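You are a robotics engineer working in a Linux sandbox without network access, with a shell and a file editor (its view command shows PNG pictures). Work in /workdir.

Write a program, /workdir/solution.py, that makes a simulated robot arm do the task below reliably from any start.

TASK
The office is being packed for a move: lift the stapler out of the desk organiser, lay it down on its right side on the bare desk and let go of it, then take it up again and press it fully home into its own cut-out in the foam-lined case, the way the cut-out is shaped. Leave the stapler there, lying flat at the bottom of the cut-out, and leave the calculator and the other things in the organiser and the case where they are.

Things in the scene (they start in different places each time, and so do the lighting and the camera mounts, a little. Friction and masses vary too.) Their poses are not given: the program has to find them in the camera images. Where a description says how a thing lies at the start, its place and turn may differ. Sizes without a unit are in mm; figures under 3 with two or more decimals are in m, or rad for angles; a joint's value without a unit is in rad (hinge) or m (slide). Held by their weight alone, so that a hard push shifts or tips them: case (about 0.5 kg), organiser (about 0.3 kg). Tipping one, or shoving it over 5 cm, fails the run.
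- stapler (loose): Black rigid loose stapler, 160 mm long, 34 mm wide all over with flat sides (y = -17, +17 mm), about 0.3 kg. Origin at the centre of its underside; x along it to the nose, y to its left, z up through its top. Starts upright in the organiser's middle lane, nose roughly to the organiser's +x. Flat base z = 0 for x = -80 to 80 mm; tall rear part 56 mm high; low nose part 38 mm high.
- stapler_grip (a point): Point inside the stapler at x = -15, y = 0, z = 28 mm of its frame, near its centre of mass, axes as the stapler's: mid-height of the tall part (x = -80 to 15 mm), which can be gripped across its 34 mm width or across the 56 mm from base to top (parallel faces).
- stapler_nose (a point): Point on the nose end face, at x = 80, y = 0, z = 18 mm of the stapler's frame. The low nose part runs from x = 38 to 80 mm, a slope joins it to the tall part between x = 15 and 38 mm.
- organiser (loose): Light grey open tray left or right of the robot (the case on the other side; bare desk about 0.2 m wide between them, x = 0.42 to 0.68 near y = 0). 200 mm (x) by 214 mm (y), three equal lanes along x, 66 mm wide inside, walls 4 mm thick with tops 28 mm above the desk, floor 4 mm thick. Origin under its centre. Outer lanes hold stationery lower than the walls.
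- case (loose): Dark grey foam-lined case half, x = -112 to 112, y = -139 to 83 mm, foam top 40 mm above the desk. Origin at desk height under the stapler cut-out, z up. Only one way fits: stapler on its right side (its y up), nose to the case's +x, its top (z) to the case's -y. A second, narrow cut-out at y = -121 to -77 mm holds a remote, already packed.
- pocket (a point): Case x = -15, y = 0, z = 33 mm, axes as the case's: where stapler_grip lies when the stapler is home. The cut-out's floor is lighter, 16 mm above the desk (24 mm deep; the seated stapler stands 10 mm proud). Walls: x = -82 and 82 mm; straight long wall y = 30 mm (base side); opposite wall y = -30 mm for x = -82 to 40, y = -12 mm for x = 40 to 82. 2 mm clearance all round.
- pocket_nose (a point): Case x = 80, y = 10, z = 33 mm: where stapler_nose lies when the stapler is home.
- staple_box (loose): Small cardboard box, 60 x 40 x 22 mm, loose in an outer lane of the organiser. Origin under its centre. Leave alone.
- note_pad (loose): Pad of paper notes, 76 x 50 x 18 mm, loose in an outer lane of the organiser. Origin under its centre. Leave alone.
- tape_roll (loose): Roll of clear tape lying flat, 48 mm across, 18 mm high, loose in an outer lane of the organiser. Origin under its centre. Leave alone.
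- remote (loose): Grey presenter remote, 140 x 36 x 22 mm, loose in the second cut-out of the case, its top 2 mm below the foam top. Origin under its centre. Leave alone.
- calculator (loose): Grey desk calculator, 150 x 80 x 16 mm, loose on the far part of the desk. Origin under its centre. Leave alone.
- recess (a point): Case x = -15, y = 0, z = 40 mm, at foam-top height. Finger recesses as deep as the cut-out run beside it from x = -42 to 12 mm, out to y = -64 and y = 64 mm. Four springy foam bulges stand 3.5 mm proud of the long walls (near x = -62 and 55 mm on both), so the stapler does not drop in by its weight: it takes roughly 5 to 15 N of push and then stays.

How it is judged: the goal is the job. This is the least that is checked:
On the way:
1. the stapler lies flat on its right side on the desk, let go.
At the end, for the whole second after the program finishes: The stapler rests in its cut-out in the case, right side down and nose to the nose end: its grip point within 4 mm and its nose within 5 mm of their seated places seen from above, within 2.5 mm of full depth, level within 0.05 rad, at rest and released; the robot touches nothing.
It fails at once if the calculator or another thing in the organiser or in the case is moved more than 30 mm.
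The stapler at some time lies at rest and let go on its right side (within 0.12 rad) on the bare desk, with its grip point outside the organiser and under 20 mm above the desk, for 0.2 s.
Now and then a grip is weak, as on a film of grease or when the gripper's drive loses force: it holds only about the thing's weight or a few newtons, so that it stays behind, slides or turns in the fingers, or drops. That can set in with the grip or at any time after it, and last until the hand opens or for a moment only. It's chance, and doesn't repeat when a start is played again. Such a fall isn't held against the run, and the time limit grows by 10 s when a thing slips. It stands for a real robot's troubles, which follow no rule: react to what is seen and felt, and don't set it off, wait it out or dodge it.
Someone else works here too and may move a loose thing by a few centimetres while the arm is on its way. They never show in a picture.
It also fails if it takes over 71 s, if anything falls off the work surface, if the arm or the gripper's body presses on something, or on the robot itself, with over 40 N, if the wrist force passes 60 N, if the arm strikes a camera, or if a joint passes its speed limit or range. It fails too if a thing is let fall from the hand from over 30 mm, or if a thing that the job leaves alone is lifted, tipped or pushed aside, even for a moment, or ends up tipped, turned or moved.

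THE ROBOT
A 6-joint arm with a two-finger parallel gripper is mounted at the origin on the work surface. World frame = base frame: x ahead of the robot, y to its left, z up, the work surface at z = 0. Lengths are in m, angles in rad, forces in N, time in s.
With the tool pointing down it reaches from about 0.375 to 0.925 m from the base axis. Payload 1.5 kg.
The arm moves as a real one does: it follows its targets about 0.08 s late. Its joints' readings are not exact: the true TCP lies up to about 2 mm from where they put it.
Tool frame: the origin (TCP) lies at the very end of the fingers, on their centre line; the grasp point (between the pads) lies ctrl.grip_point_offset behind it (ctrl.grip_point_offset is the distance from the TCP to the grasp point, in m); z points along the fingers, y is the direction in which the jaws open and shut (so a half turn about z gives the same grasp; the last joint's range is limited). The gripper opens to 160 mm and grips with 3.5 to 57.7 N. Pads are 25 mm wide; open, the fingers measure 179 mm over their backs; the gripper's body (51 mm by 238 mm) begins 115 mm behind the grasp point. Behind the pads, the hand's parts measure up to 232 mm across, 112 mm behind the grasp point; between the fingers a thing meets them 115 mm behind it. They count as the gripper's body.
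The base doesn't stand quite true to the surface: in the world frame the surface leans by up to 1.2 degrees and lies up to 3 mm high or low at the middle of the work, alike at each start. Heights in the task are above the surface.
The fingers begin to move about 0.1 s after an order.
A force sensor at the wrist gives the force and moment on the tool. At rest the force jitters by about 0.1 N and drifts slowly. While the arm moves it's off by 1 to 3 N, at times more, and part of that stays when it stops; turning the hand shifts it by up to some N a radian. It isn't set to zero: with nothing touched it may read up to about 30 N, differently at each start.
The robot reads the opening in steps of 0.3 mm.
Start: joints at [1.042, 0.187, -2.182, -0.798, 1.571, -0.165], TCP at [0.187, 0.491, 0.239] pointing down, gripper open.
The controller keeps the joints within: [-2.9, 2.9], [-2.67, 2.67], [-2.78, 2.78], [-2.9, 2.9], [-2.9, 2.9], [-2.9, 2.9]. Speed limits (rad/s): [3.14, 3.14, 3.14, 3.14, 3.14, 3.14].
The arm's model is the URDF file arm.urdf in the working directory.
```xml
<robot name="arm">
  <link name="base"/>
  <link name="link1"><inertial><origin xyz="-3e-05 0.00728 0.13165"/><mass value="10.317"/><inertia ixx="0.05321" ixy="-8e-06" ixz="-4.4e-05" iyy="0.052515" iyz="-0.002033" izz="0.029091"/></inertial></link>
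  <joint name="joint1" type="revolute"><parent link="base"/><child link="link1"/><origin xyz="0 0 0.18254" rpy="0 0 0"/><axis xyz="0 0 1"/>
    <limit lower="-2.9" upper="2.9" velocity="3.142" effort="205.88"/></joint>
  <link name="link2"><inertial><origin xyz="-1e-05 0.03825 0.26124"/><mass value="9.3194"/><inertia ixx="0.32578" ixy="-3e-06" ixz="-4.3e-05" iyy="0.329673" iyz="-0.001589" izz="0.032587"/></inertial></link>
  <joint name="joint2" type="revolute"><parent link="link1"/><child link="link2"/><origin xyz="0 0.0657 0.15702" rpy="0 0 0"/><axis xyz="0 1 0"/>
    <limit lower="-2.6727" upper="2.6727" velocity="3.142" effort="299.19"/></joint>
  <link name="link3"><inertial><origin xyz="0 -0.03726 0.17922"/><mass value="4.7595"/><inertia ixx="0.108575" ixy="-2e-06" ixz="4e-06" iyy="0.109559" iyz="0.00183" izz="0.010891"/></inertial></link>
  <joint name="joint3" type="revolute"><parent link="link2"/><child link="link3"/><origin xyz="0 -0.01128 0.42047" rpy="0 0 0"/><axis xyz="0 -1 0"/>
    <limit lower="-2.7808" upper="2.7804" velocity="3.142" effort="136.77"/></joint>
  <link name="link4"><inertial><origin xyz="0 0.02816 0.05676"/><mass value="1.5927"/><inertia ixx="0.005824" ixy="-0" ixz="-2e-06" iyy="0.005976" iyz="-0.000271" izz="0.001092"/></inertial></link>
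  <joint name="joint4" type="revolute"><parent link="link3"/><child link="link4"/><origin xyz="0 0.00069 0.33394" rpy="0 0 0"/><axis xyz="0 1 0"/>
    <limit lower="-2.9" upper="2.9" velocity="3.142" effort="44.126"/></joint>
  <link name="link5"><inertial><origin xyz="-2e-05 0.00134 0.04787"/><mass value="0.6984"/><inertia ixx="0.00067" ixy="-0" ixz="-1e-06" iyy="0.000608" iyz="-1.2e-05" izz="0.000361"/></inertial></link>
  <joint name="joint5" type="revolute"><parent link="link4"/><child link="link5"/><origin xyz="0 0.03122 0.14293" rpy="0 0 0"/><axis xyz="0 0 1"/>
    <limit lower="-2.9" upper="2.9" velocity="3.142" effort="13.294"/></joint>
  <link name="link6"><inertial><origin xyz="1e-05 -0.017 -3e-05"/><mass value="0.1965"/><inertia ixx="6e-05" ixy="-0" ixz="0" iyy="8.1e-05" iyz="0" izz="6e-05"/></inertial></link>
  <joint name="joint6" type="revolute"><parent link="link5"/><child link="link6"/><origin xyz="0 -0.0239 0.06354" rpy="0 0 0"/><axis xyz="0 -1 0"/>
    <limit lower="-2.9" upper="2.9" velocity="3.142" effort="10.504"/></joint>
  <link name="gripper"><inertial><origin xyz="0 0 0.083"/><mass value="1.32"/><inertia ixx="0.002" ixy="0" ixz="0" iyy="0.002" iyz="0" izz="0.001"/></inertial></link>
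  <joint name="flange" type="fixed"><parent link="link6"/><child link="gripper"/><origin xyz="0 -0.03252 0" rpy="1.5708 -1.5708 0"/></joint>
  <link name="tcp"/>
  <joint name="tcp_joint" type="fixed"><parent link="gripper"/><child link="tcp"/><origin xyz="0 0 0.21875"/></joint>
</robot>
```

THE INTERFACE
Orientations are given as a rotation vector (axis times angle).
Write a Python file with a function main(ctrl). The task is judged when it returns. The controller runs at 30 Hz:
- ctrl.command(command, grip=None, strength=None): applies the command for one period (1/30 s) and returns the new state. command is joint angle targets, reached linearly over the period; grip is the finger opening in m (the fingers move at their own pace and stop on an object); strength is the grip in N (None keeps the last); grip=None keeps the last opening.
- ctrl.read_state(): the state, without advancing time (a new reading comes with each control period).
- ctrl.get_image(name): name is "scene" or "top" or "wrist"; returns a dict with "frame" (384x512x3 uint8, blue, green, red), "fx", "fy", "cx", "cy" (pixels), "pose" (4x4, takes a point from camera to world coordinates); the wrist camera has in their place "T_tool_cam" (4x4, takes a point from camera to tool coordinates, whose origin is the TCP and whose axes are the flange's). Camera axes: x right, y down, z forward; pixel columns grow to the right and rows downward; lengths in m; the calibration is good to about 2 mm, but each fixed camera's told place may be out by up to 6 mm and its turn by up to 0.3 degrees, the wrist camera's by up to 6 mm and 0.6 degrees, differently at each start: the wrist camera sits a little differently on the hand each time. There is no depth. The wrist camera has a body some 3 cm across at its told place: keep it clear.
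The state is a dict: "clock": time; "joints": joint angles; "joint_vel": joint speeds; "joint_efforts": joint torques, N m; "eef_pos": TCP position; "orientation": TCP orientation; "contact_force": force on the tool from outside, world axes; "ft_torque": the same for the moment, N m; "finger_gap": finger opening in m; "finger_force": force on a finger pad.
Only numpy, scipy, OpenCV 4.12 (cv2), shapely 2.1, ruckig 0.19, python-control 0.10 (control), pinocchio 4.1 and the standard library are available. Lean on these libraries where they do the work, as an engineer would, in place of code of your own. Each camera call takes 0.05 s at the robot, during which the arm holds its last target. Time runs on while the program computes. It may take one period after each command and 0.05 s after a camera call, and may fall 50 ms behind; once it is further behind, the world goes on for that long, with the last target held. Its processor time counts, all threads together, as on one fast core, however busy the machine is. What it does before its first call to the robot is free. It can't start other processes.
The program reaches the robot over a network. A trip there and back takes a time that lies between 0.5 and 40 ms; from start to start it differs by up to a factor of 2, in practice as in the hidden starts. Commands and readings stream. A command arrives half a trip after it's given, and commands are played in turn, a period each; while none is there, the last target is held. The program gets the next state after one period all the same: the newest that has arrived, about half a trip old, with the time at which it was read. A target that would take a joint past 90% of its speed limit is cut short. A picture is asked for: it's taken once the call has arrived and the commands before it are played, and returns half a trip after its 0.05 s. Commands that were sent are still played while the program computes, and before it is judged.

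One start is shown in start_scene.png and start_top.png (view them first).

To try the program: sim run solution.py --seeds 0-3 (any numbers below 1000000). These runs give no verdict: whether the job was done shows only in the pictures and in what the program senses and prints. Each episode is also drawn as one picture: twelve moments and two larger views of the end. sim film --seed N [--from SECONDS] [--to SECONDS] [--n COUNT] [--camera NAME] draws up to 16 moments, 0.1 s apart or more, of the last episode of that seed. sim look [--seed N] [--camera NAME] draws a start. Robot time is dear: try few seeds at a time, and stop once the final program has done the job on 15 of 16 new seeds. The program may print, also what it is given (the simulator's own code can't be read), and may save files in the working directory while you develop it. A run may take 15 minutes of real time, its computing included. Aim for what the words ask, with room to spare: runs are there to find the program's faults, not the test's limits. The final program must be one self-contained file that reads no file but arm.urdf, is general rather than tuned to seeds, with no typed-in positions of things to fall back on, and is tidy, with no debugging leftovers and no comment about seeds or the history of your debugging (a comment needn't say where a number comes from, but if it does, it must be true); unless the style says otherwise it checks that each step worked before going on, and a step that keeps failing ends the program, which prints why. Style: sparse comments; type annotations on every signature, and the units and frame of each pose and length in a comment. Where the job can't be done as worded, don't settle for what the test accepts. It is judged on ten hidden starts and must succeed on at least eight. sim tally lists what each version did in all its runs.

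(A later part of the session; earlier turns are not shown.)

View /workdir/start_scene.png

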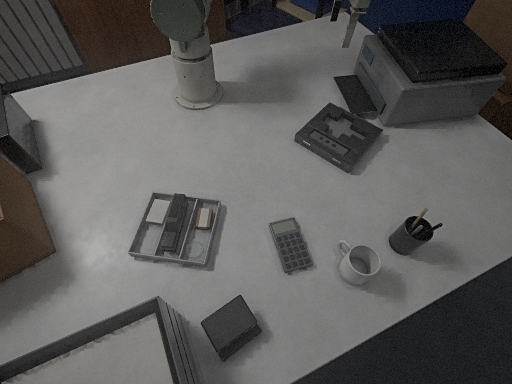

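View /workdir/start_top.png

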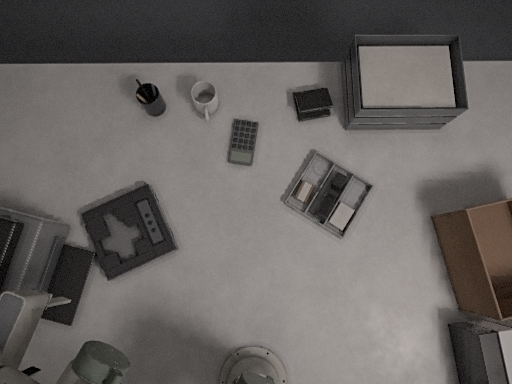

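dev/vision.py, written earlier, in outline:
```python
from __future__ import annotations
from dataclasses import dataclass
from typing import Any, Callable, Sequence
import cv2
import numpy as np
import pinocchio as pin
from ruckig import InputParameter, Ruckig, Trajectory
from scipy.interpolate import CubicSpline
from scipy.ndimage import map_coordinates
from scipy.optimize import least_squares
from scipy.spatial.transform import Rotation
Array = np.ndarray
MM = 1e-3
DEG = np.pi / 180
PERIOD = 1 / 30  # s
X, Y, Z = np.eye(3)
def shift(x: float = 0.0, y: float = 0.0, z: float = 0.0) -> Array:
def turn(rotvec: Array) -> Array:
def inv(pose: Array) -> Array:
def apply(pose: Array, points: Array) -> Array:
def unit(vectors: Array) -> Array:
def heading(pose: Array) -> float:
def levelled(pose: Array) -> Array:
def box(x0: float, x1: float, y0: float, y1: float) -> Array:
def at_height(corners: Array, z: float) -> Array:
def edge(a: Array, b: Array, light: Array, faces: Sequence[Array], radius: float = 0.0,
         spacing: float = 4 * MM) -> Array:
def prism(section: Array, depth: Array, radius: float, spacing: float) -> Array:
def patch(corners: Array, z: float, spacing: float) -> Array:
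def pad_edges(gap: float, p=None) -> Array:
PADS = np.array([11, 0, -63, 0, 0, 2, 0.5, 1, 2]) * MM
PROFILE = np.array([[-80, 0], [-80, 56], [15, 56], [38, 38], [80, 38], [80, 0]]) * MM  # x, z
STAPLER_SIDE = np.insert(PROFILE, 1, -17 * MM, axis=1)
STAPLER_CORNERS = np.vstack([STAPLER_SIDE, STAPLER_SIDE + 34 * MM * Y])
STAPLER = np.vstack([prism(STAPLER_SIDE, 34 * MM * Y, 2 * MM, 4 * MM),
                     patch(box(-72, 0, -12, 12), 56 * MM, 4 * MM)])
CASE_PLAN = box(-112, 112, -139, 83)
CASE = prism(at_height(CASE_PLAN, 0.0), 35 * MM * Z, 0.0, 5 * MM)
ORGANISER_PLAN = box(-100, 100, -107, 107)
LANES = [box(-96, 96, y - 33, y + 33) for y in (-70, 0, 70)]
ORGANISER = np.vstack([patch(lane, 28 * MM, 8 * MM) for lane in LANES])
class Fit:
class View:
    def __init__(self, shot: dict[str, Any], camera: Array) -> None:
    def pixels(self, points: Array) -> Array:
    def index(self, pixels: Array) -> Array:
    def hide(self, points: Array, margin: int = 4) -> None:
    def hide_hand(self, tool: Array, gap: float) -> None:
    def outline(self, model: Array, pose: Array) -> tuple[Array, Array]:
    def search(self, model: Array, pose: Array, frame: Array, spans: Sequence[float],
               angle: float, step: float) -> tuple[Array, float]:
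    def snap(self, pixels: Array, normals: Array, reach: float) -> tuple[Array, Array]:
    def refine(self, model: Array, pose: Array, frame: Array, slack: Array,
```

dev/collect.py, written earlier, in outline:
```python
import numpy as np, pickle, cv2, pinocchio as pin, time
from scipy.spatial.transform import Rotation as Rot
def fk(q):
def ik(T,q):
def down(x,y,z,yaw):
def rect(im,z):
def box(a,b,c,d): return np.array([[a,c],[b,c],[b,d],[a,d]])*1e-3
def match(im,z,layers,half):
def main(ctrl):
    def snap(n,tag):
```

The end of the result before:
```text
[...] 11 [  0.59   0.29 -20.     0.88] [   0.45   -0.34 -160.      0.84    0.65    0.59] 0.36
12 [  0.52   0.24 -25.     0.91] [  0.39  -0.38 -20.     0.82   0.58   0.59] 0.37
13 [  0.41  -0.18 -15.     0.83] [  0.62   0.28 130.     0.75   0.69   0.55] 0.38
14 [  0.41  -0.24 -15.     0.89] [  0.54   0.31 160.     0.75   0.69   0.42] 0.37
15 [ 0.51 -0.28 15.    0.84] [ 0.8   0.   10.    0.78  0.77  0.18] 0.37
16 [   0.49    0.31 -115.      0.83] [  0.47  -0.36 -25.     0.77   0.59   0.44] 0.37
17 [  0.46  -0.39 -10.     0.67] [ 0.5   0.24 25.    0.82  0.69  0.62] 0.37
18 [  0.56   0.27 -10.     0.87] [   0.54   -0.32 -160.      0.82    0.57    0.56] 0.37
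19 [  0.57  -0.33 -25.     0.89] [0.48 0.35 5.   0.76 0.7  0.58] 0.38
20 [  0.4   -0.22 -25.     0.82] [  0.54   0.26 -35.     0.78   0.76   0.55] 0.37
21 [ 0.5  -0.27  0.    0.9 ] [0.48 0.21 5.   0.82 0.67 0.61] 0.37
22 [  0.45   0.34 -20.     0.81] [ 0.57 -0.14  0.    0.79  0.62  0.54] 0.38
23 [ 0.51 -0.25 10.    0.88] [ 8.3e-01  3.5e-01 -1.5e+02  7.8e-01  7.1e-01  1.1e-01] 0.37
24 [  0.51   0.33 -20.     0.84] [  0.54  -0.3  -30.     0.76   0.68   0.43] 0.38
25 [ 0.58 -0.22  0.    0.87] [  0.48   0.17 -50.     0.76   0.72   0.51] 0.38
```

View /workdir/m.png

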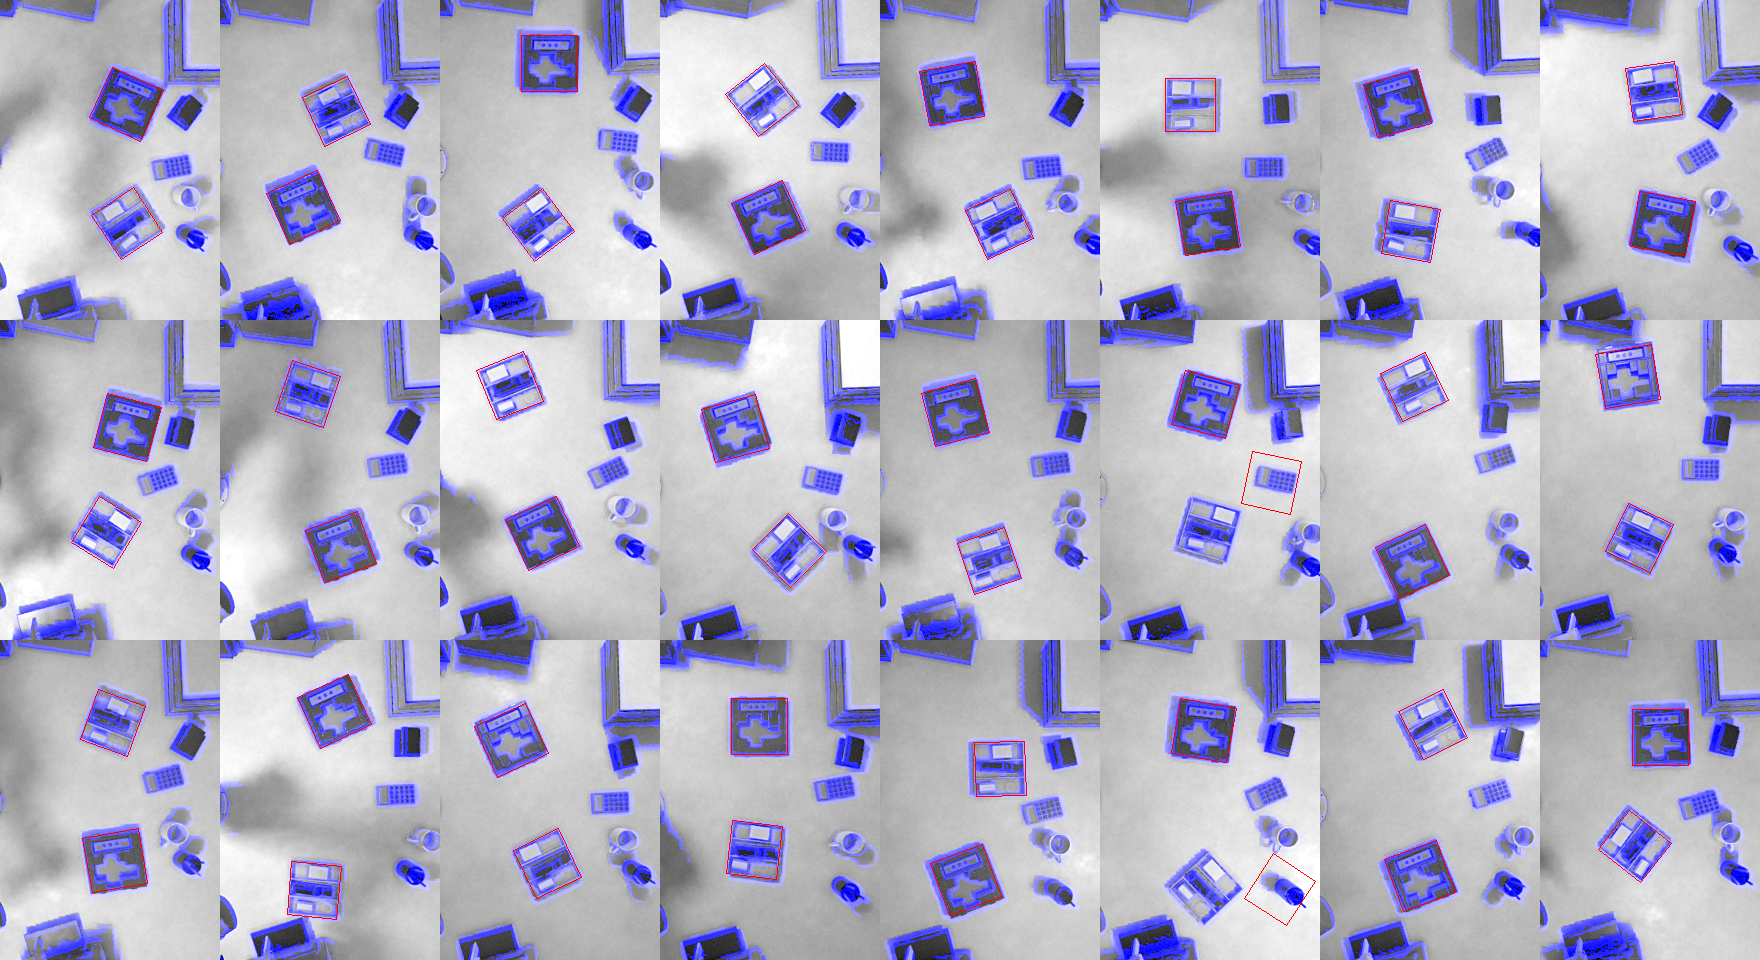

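```bash
cd /workdir; cat > dev/ba2.py <<'E'
import sys; sys.path.insert(0,'dev')
import vision; from vision import *
from collect import fk
import pickle
np.set_printoptions(precision=2,suppress=True,linewidth=160)
vision.GAM=float(sys.argv[1])
def se3(v): return shift(*v[:3])@turn(v[3:])
D=[pickle.load(open(f'data/{f}.pkl','rb')) for f in ('col_592','col_440')]
x0=np.r_[[603.4,-206.1,.3,13,-12,398,5.25,-3,0,0,0,0],[437.9,200.8,3.8,14,-8,-380.5,-.7,-3.4,0,0,0,0],PADS/MM,0,35,0]*MM
def casem(x):
    p=CASE.copy(); p[:,2]*=x[34]/.035; p[:,:2]+=x[33]*np.sign(p[:,9:11]+p[:,12:14]); return p
def pm(g,x):
    a=pad_edges(g); # keep sample count fixed
    return a+sum((pad_edges(g,PADS+1e-7*e)-a)/1e-7*d for e,d in zip(np.eye(9),x[24:33]-PADS))*np.r_[[1]*3,[0]*13]
PADS[:]=np.array([11.1,0,-63,0,0,2,.5,1,2])*MM
x=x0.copy()
from scipy.ndimage import map_coordinates
for R in (5,3,2,2):
    obs=[]
    for k,d in enumerate(D):
        for w in d['log']:
            if w['name']!='wrist': continue
            tool=fk(w['s']['joints']); g=w['s']['finger_gap']; v=View(w,tool@w['T_tool_cam']@se3(x[12*k+6:12*k+12]))
            if g>.15 and w['tag'] in('stapler','start'):
                m=pm(g,x); P,n=v.outline(m,tool); u=v.pixels(P); o,f=v.snap(u,n,R); f&=v.clear.ravel()[v.index(u)]>0
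                assert len(P)==len(m)
                obs.append((k,'p',w,v,tool,f,(u+o[:,None]*n)[f],n[f]))
            if w['tag']=='case':
                v.hide_hand(tool,g); T=se3(x[12*k:12*k+6]); P,n=v.outline(casem(x),T); u=v.pixels(P); o,f=v.snap(u,n,R); f&=v.clear.ravel()[v.index(u)]>0
                L=apply(inv(T),P); L0=L.copy(); 
                mm=casem(x); idx=np.array([np.argmin(np.linalg.norm(mm[:,:3]-p,axis=1)) for p in L])
                obs.append((k,'c',w,v,tool,idx[f],(u+o[:,None]*n)[f],n[f]))
    def res(x,cat=True):
        r=[]; pc=pm(.15993,x); cm=casem(x)
        for k,t,w,v,tool,f,m,n in obs:
            v.camera=tool@w['T_tool_cam']@se3(x[12*k+6:12*k+12]); v.focal=np.array([w['fx']]*2)*(1+x[35])
            P=apply(tool,pc[f,:3]) if t=='p' else apply(se3(x[12*k:12*k+6]),cm[f,:3])
            r.append(((v.pixels(P)-m)*n).sum(1))
        if not cat: return r
        return np.concatenate(r+[x[6:12]/.006,x[18:24]/.006,[(x[34]-.036)/1e-5,x[25]/.0002,x[27]/.0001,x[35]/1e-5,(x[3]-x[15])/.003,(x[4]-x[16])/.003]])
    x=least_squares(res,x,loss='cauchy',f_scale=.5,x_scale=.001,max_nfev=15).x
print(x[:12]/MM,x[12:24]/MM,x[24:]/MM,sep='\n'); print([(o[1],len(r),np.median(np.abs(r)).round(2).item()) for o,r in zip(obs,res(x,False))])
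np.save('data/ba.npy',x)
E
for g in 1 2.2; do python3 dev/ba2.py $g; done
```

```text
[ 603.17 -206.     -0.14   14.87  -14.26  393.78    4.5    -1.86    1.73    1.61    1.25    4.66]
[ 437.81  200.66    3.73   15.23   -7.16 -375.89   -0.33   -3.75   -0.34   -0.75   -2.27   -4.96]
[ 11.58   0.   -61.36   0.     0.65   2.71   0.36   0.76   2.51  -0.79  36.     0.  ]
[('p', 133, 0.09), ('p', 138, 0.09), ('p', 142, 0.1), ('p', 140, 0.11), ('c', 152, 0.38), ('c', 154, 0.16), ('c', 67, 0.43), ('c', 129, 0.11), ('c', 130, 0.1), ('p', 151, 0.13), ('p', 156, 0.11), ('p', 151, 0.12), ('p', 155, 0.09), ('c', 167, 0.13), ('c', 156, 0.08), ('c', 100, 0.21), ('c', 151, 0.18), ('c', 143, 0.24)]
[ 603.18 -206.09   -0.19   14.23  -14.07  393.65    4.4    -1.92    0.92    1.65    1.58    4.85]
[ 437.78  200.65    3.73   14.99   -5.85 -376.45   -0.38   -3.76   -1.1    -0.59   -2.18   -4.36]
[ 11.54   0.   -61.03   0.     0.52   3.56   0.36   0.57   3.11  -0.28  36.     0.  ]
[('p', 137, 0.11), ('p', 142, 0.09), ('p', 146, 0.11), ('p', 140, 0.11), ('c', 151, 0.37), ('c', 152, 0.14), ('c', 61, 0.32), ('c', 125, 0.11), ('c', 127, 0.09), ('p', 149, 0.16), ('p', 156, 0.08), ('p', 151, 0.13), ('p', 154, 0.06), ('c', 166, 0.11), ('c', 155, 0.09), ('c', 100, 0.15), ('c', 145, 0.14), ('c', 138, 0.18)]
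```

```bash
cd /workdir; sed -i 's/^GAM = 1.0/GAM = 2.2/; s/^PADS = .*/PADS = np.array([11.5, 0, -61, 0, 0.5, 3.4, 0.4, 0.6, 3.1]) * MM/' dev/vision.py
cat > dev/t_st.py <<'E'
import sys; sys.path.insert(0,'dev')
from vision import *
from collect import fk
import pickle,time
np.set_printoptions(precision=2,suppress=True,linewidth=160)
def show(T): return np.r_[T[:3,3]/MM,Rotation.from_matrix(T[:3,:3]).as_euler('xyz',degrees=True)]
out=[];rr=[]
for f in ('col_592','col_440'):
    d=pickle.load(open(f'data/{f}.pkl','rb')); W=[w for w in d['log'] if w['name']=='wrist']
    for w in W:
        if w['tag'] in('start','via','stapler') and w['s']['finger_gap']>.15:
            told=w['T_tool_cam']; v=View(w,told); m=pad_edges(w['s']['finger_gap']); t=time.time()
            p,s=v.search(m,np.eye(4),np.eye(4),(.008,.008),0,MM)
            ft=v.refine(m,p,told,np.array([4*MM]*3+[.2*DEG]*2+[.4*DEG]),(6,3,2)); print('cal',show(inv(told)@inv(ft.pose)@told),round(s,2),round(ft.support,2),round(time.time()-t,2))
            if w['tag']=='stapler': mount=inv(ft.pose)@told
    for w in W:
        if w['tag']!='stapler': continue
        tool=fk(w['s']['joints']); v=View(w,tool@mount); v.hide_hand(tool,w['s']['finger_gap']); t=time.time()
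        g=shift(*d['st'][1:3])@turn(Z*(d['st'][3]-np.pi))
        o,so=v.search(ORGANISER,g,g,(.06,.06),20*DEG,4*MM); o,so=v.search(ORGANISER,o,o,(.004,.004),2*DEG,MM); fo=v.refine(ORGANISER,o,o,np.array([5*MM]*3+[.6*DEG]*2+[2*DEG]))
        t1=time.time()
        g=fo.pose@shift(z=.004); p,s=v.search(STAPLER,g,g,(.021,.018),9*DEG,1.5*MM); _,s2=v.search(STAPLER,g@turn(Z*np.pi),g,(.021,.018),9*DEG,1.5*MM)
        fs=v.refine(STAPLER,p,p,np.array([3*MM,3*MM,1.5*MM,.3*DEG,.3*DEG,2*DEG]),(3,2))
        print(show(fo.pose),round(so,2),round(fo.support,2),show(fs.pose),round(s,2),round(s2,2),round(fs.support,2),round(t1-t,2),round(time.time()-t1,2))
        im=w['frame'].copy(); im[v.clear==0,2]+=40
        im=cv2.resize(im,None,fx=1.5,fy=1.5,interpolation=cv2.INTER_CUBIC); im=(255*(im/255)**.7).astype(np.uint8)
        for m,T in((ORGANISER,fo.pose),(STAPLER,fs.pose)):
            for u in v.pixels(v.outline(m,T)[0]): cv2.circle(im,np.round((u+.5)*1.5-.5).astype(int),1,(0,0,255),-1)
        out.append(im)
        xs,ys=np.meshgrid(np.arange(-100,100,.26),np.arange(-25,25,.26)); u=v.pixels(apply(fs.pose,np.stack([xs,ys,xs*0+56],-1)*MM)).astype(np.float32)
        r=cv2.remap(np.clip(w['frame']*2.5,0,255).astype(np.uint8),u,None,cv2.INTER_CUBIC)[:,:768].copy()
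        for a in range(-80,81,10): cv2.line(r,(int((a+100)/.26),0),(int((a+100)/.26),12),(0,0,255))
        for a in (-17,-10,10,17): cv2.line(r,(0,int((a+25)/.26)),(70,int((a+25)/.26)),(0,0,255))
        rr.append(r)
cv2.imwrite('m.png',np.vstack([np.hstack(a[k:k+3]) for k in (0,4) for a in (out,rr)]))
E
python3 dev/t_st.py
```

View /workdir/m.png

```text
cal [ 4.2  -1.81  0.84  0.14  0.14  0.27] 0.75 0.84 0.01
cal [ 3.49 -2.02  1.15  0.09  0.27  0.15] 0.8 0.87 0.02
cal [ 4.91 -1.78  0.86  0.13 -0.02  0.36] 0.81 0.9 0.01
cal [ 3.86 -2.24  1.16 -0.02  0.2   0.2 ] 0.83 0.9 0.01
cal [ 3.92 -2.07  0.88  0.03  0.18  0.15] 0.84 0.91 0.01
[612.46 244.78   5.31   1.11   0.37 -33.61] 0.79 0.89 [605.45 254.33   8.04   0.99   0.43 -34.98] 0.83 0.47 0.92 0.07 0.11
[593.98 256.7    3.68   0.16  -0.74 -33.4 ] 0.49 0.62 [605.12 253.64   7.92   0.29  -0.22 -34.85] 0.83 0.43 0.9 0.06 0.11
[609.33 245.25   0.86  -1.26  -0.42 -33.38] 0.79 0.75 [605.27 253.55   7.85   0.21  -0.09 -34.83] 0.61 0.45 0.75 0.06 0.13
[612.46 244.82   5.26   1.28   0.21 -33.6 ] 0.64 0.83 [605.66 254.63   7.74   0.62   0.62 -35.06] 0.77 0.51 0.7 0.06 0.13
cal [-0.52 -3.26 -1.25  0.05 -0.08 -0.17] 0.88 0.93 0.02
cal [-1.42 -3.17 -0.93 -0.04  0.09 -0.74] 0.88 0.72 0.02
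cal [ 0.17 -3.54 -0.94  0.05 -0.23 -0.16] 0.89 0.96 0.01
cal [-0.34 -3.26 -0.88  0.   -0.13 -0.5 ] 0.9 0.74 0.02
cal [-0.11 -3.55 -1.07  0.03 -0.17 -0.22] 0.94 0.94 0.01
[ 575.11 -210.2    -1.29    1.32   -0.13  -24.06] 0.81 0.98 [ 578.88 -211.31    0.      1.36   -0.44  -24.5 ] 0.41 0.44 0.56 0.06 0.13
[ 574.95 -210.13   -1.33    1.23   -0.26  -24.04] 0.7 0.74 [ 578.01 -211.07    2.73    1.36    0.27  -24.27] 0.47 0.44 0.53 0.07 0.14
[ 575.07 -209.73   -1.66    0.89   -0.13  -24.01] 0.79 0.94 [ 585.22 -219.45    4.41    1.94    0.17  -25.16] 0.45 0.47 0.54 0.07 0.13
[ 574.75 -210.71   -2.27    1.64    1.17  -23.92] 0.78 0.84 [ 578.16 -210.95   -0.      1.56    0.98  -24.38] 0.56 0.53 0.54 0.07 0.13
```

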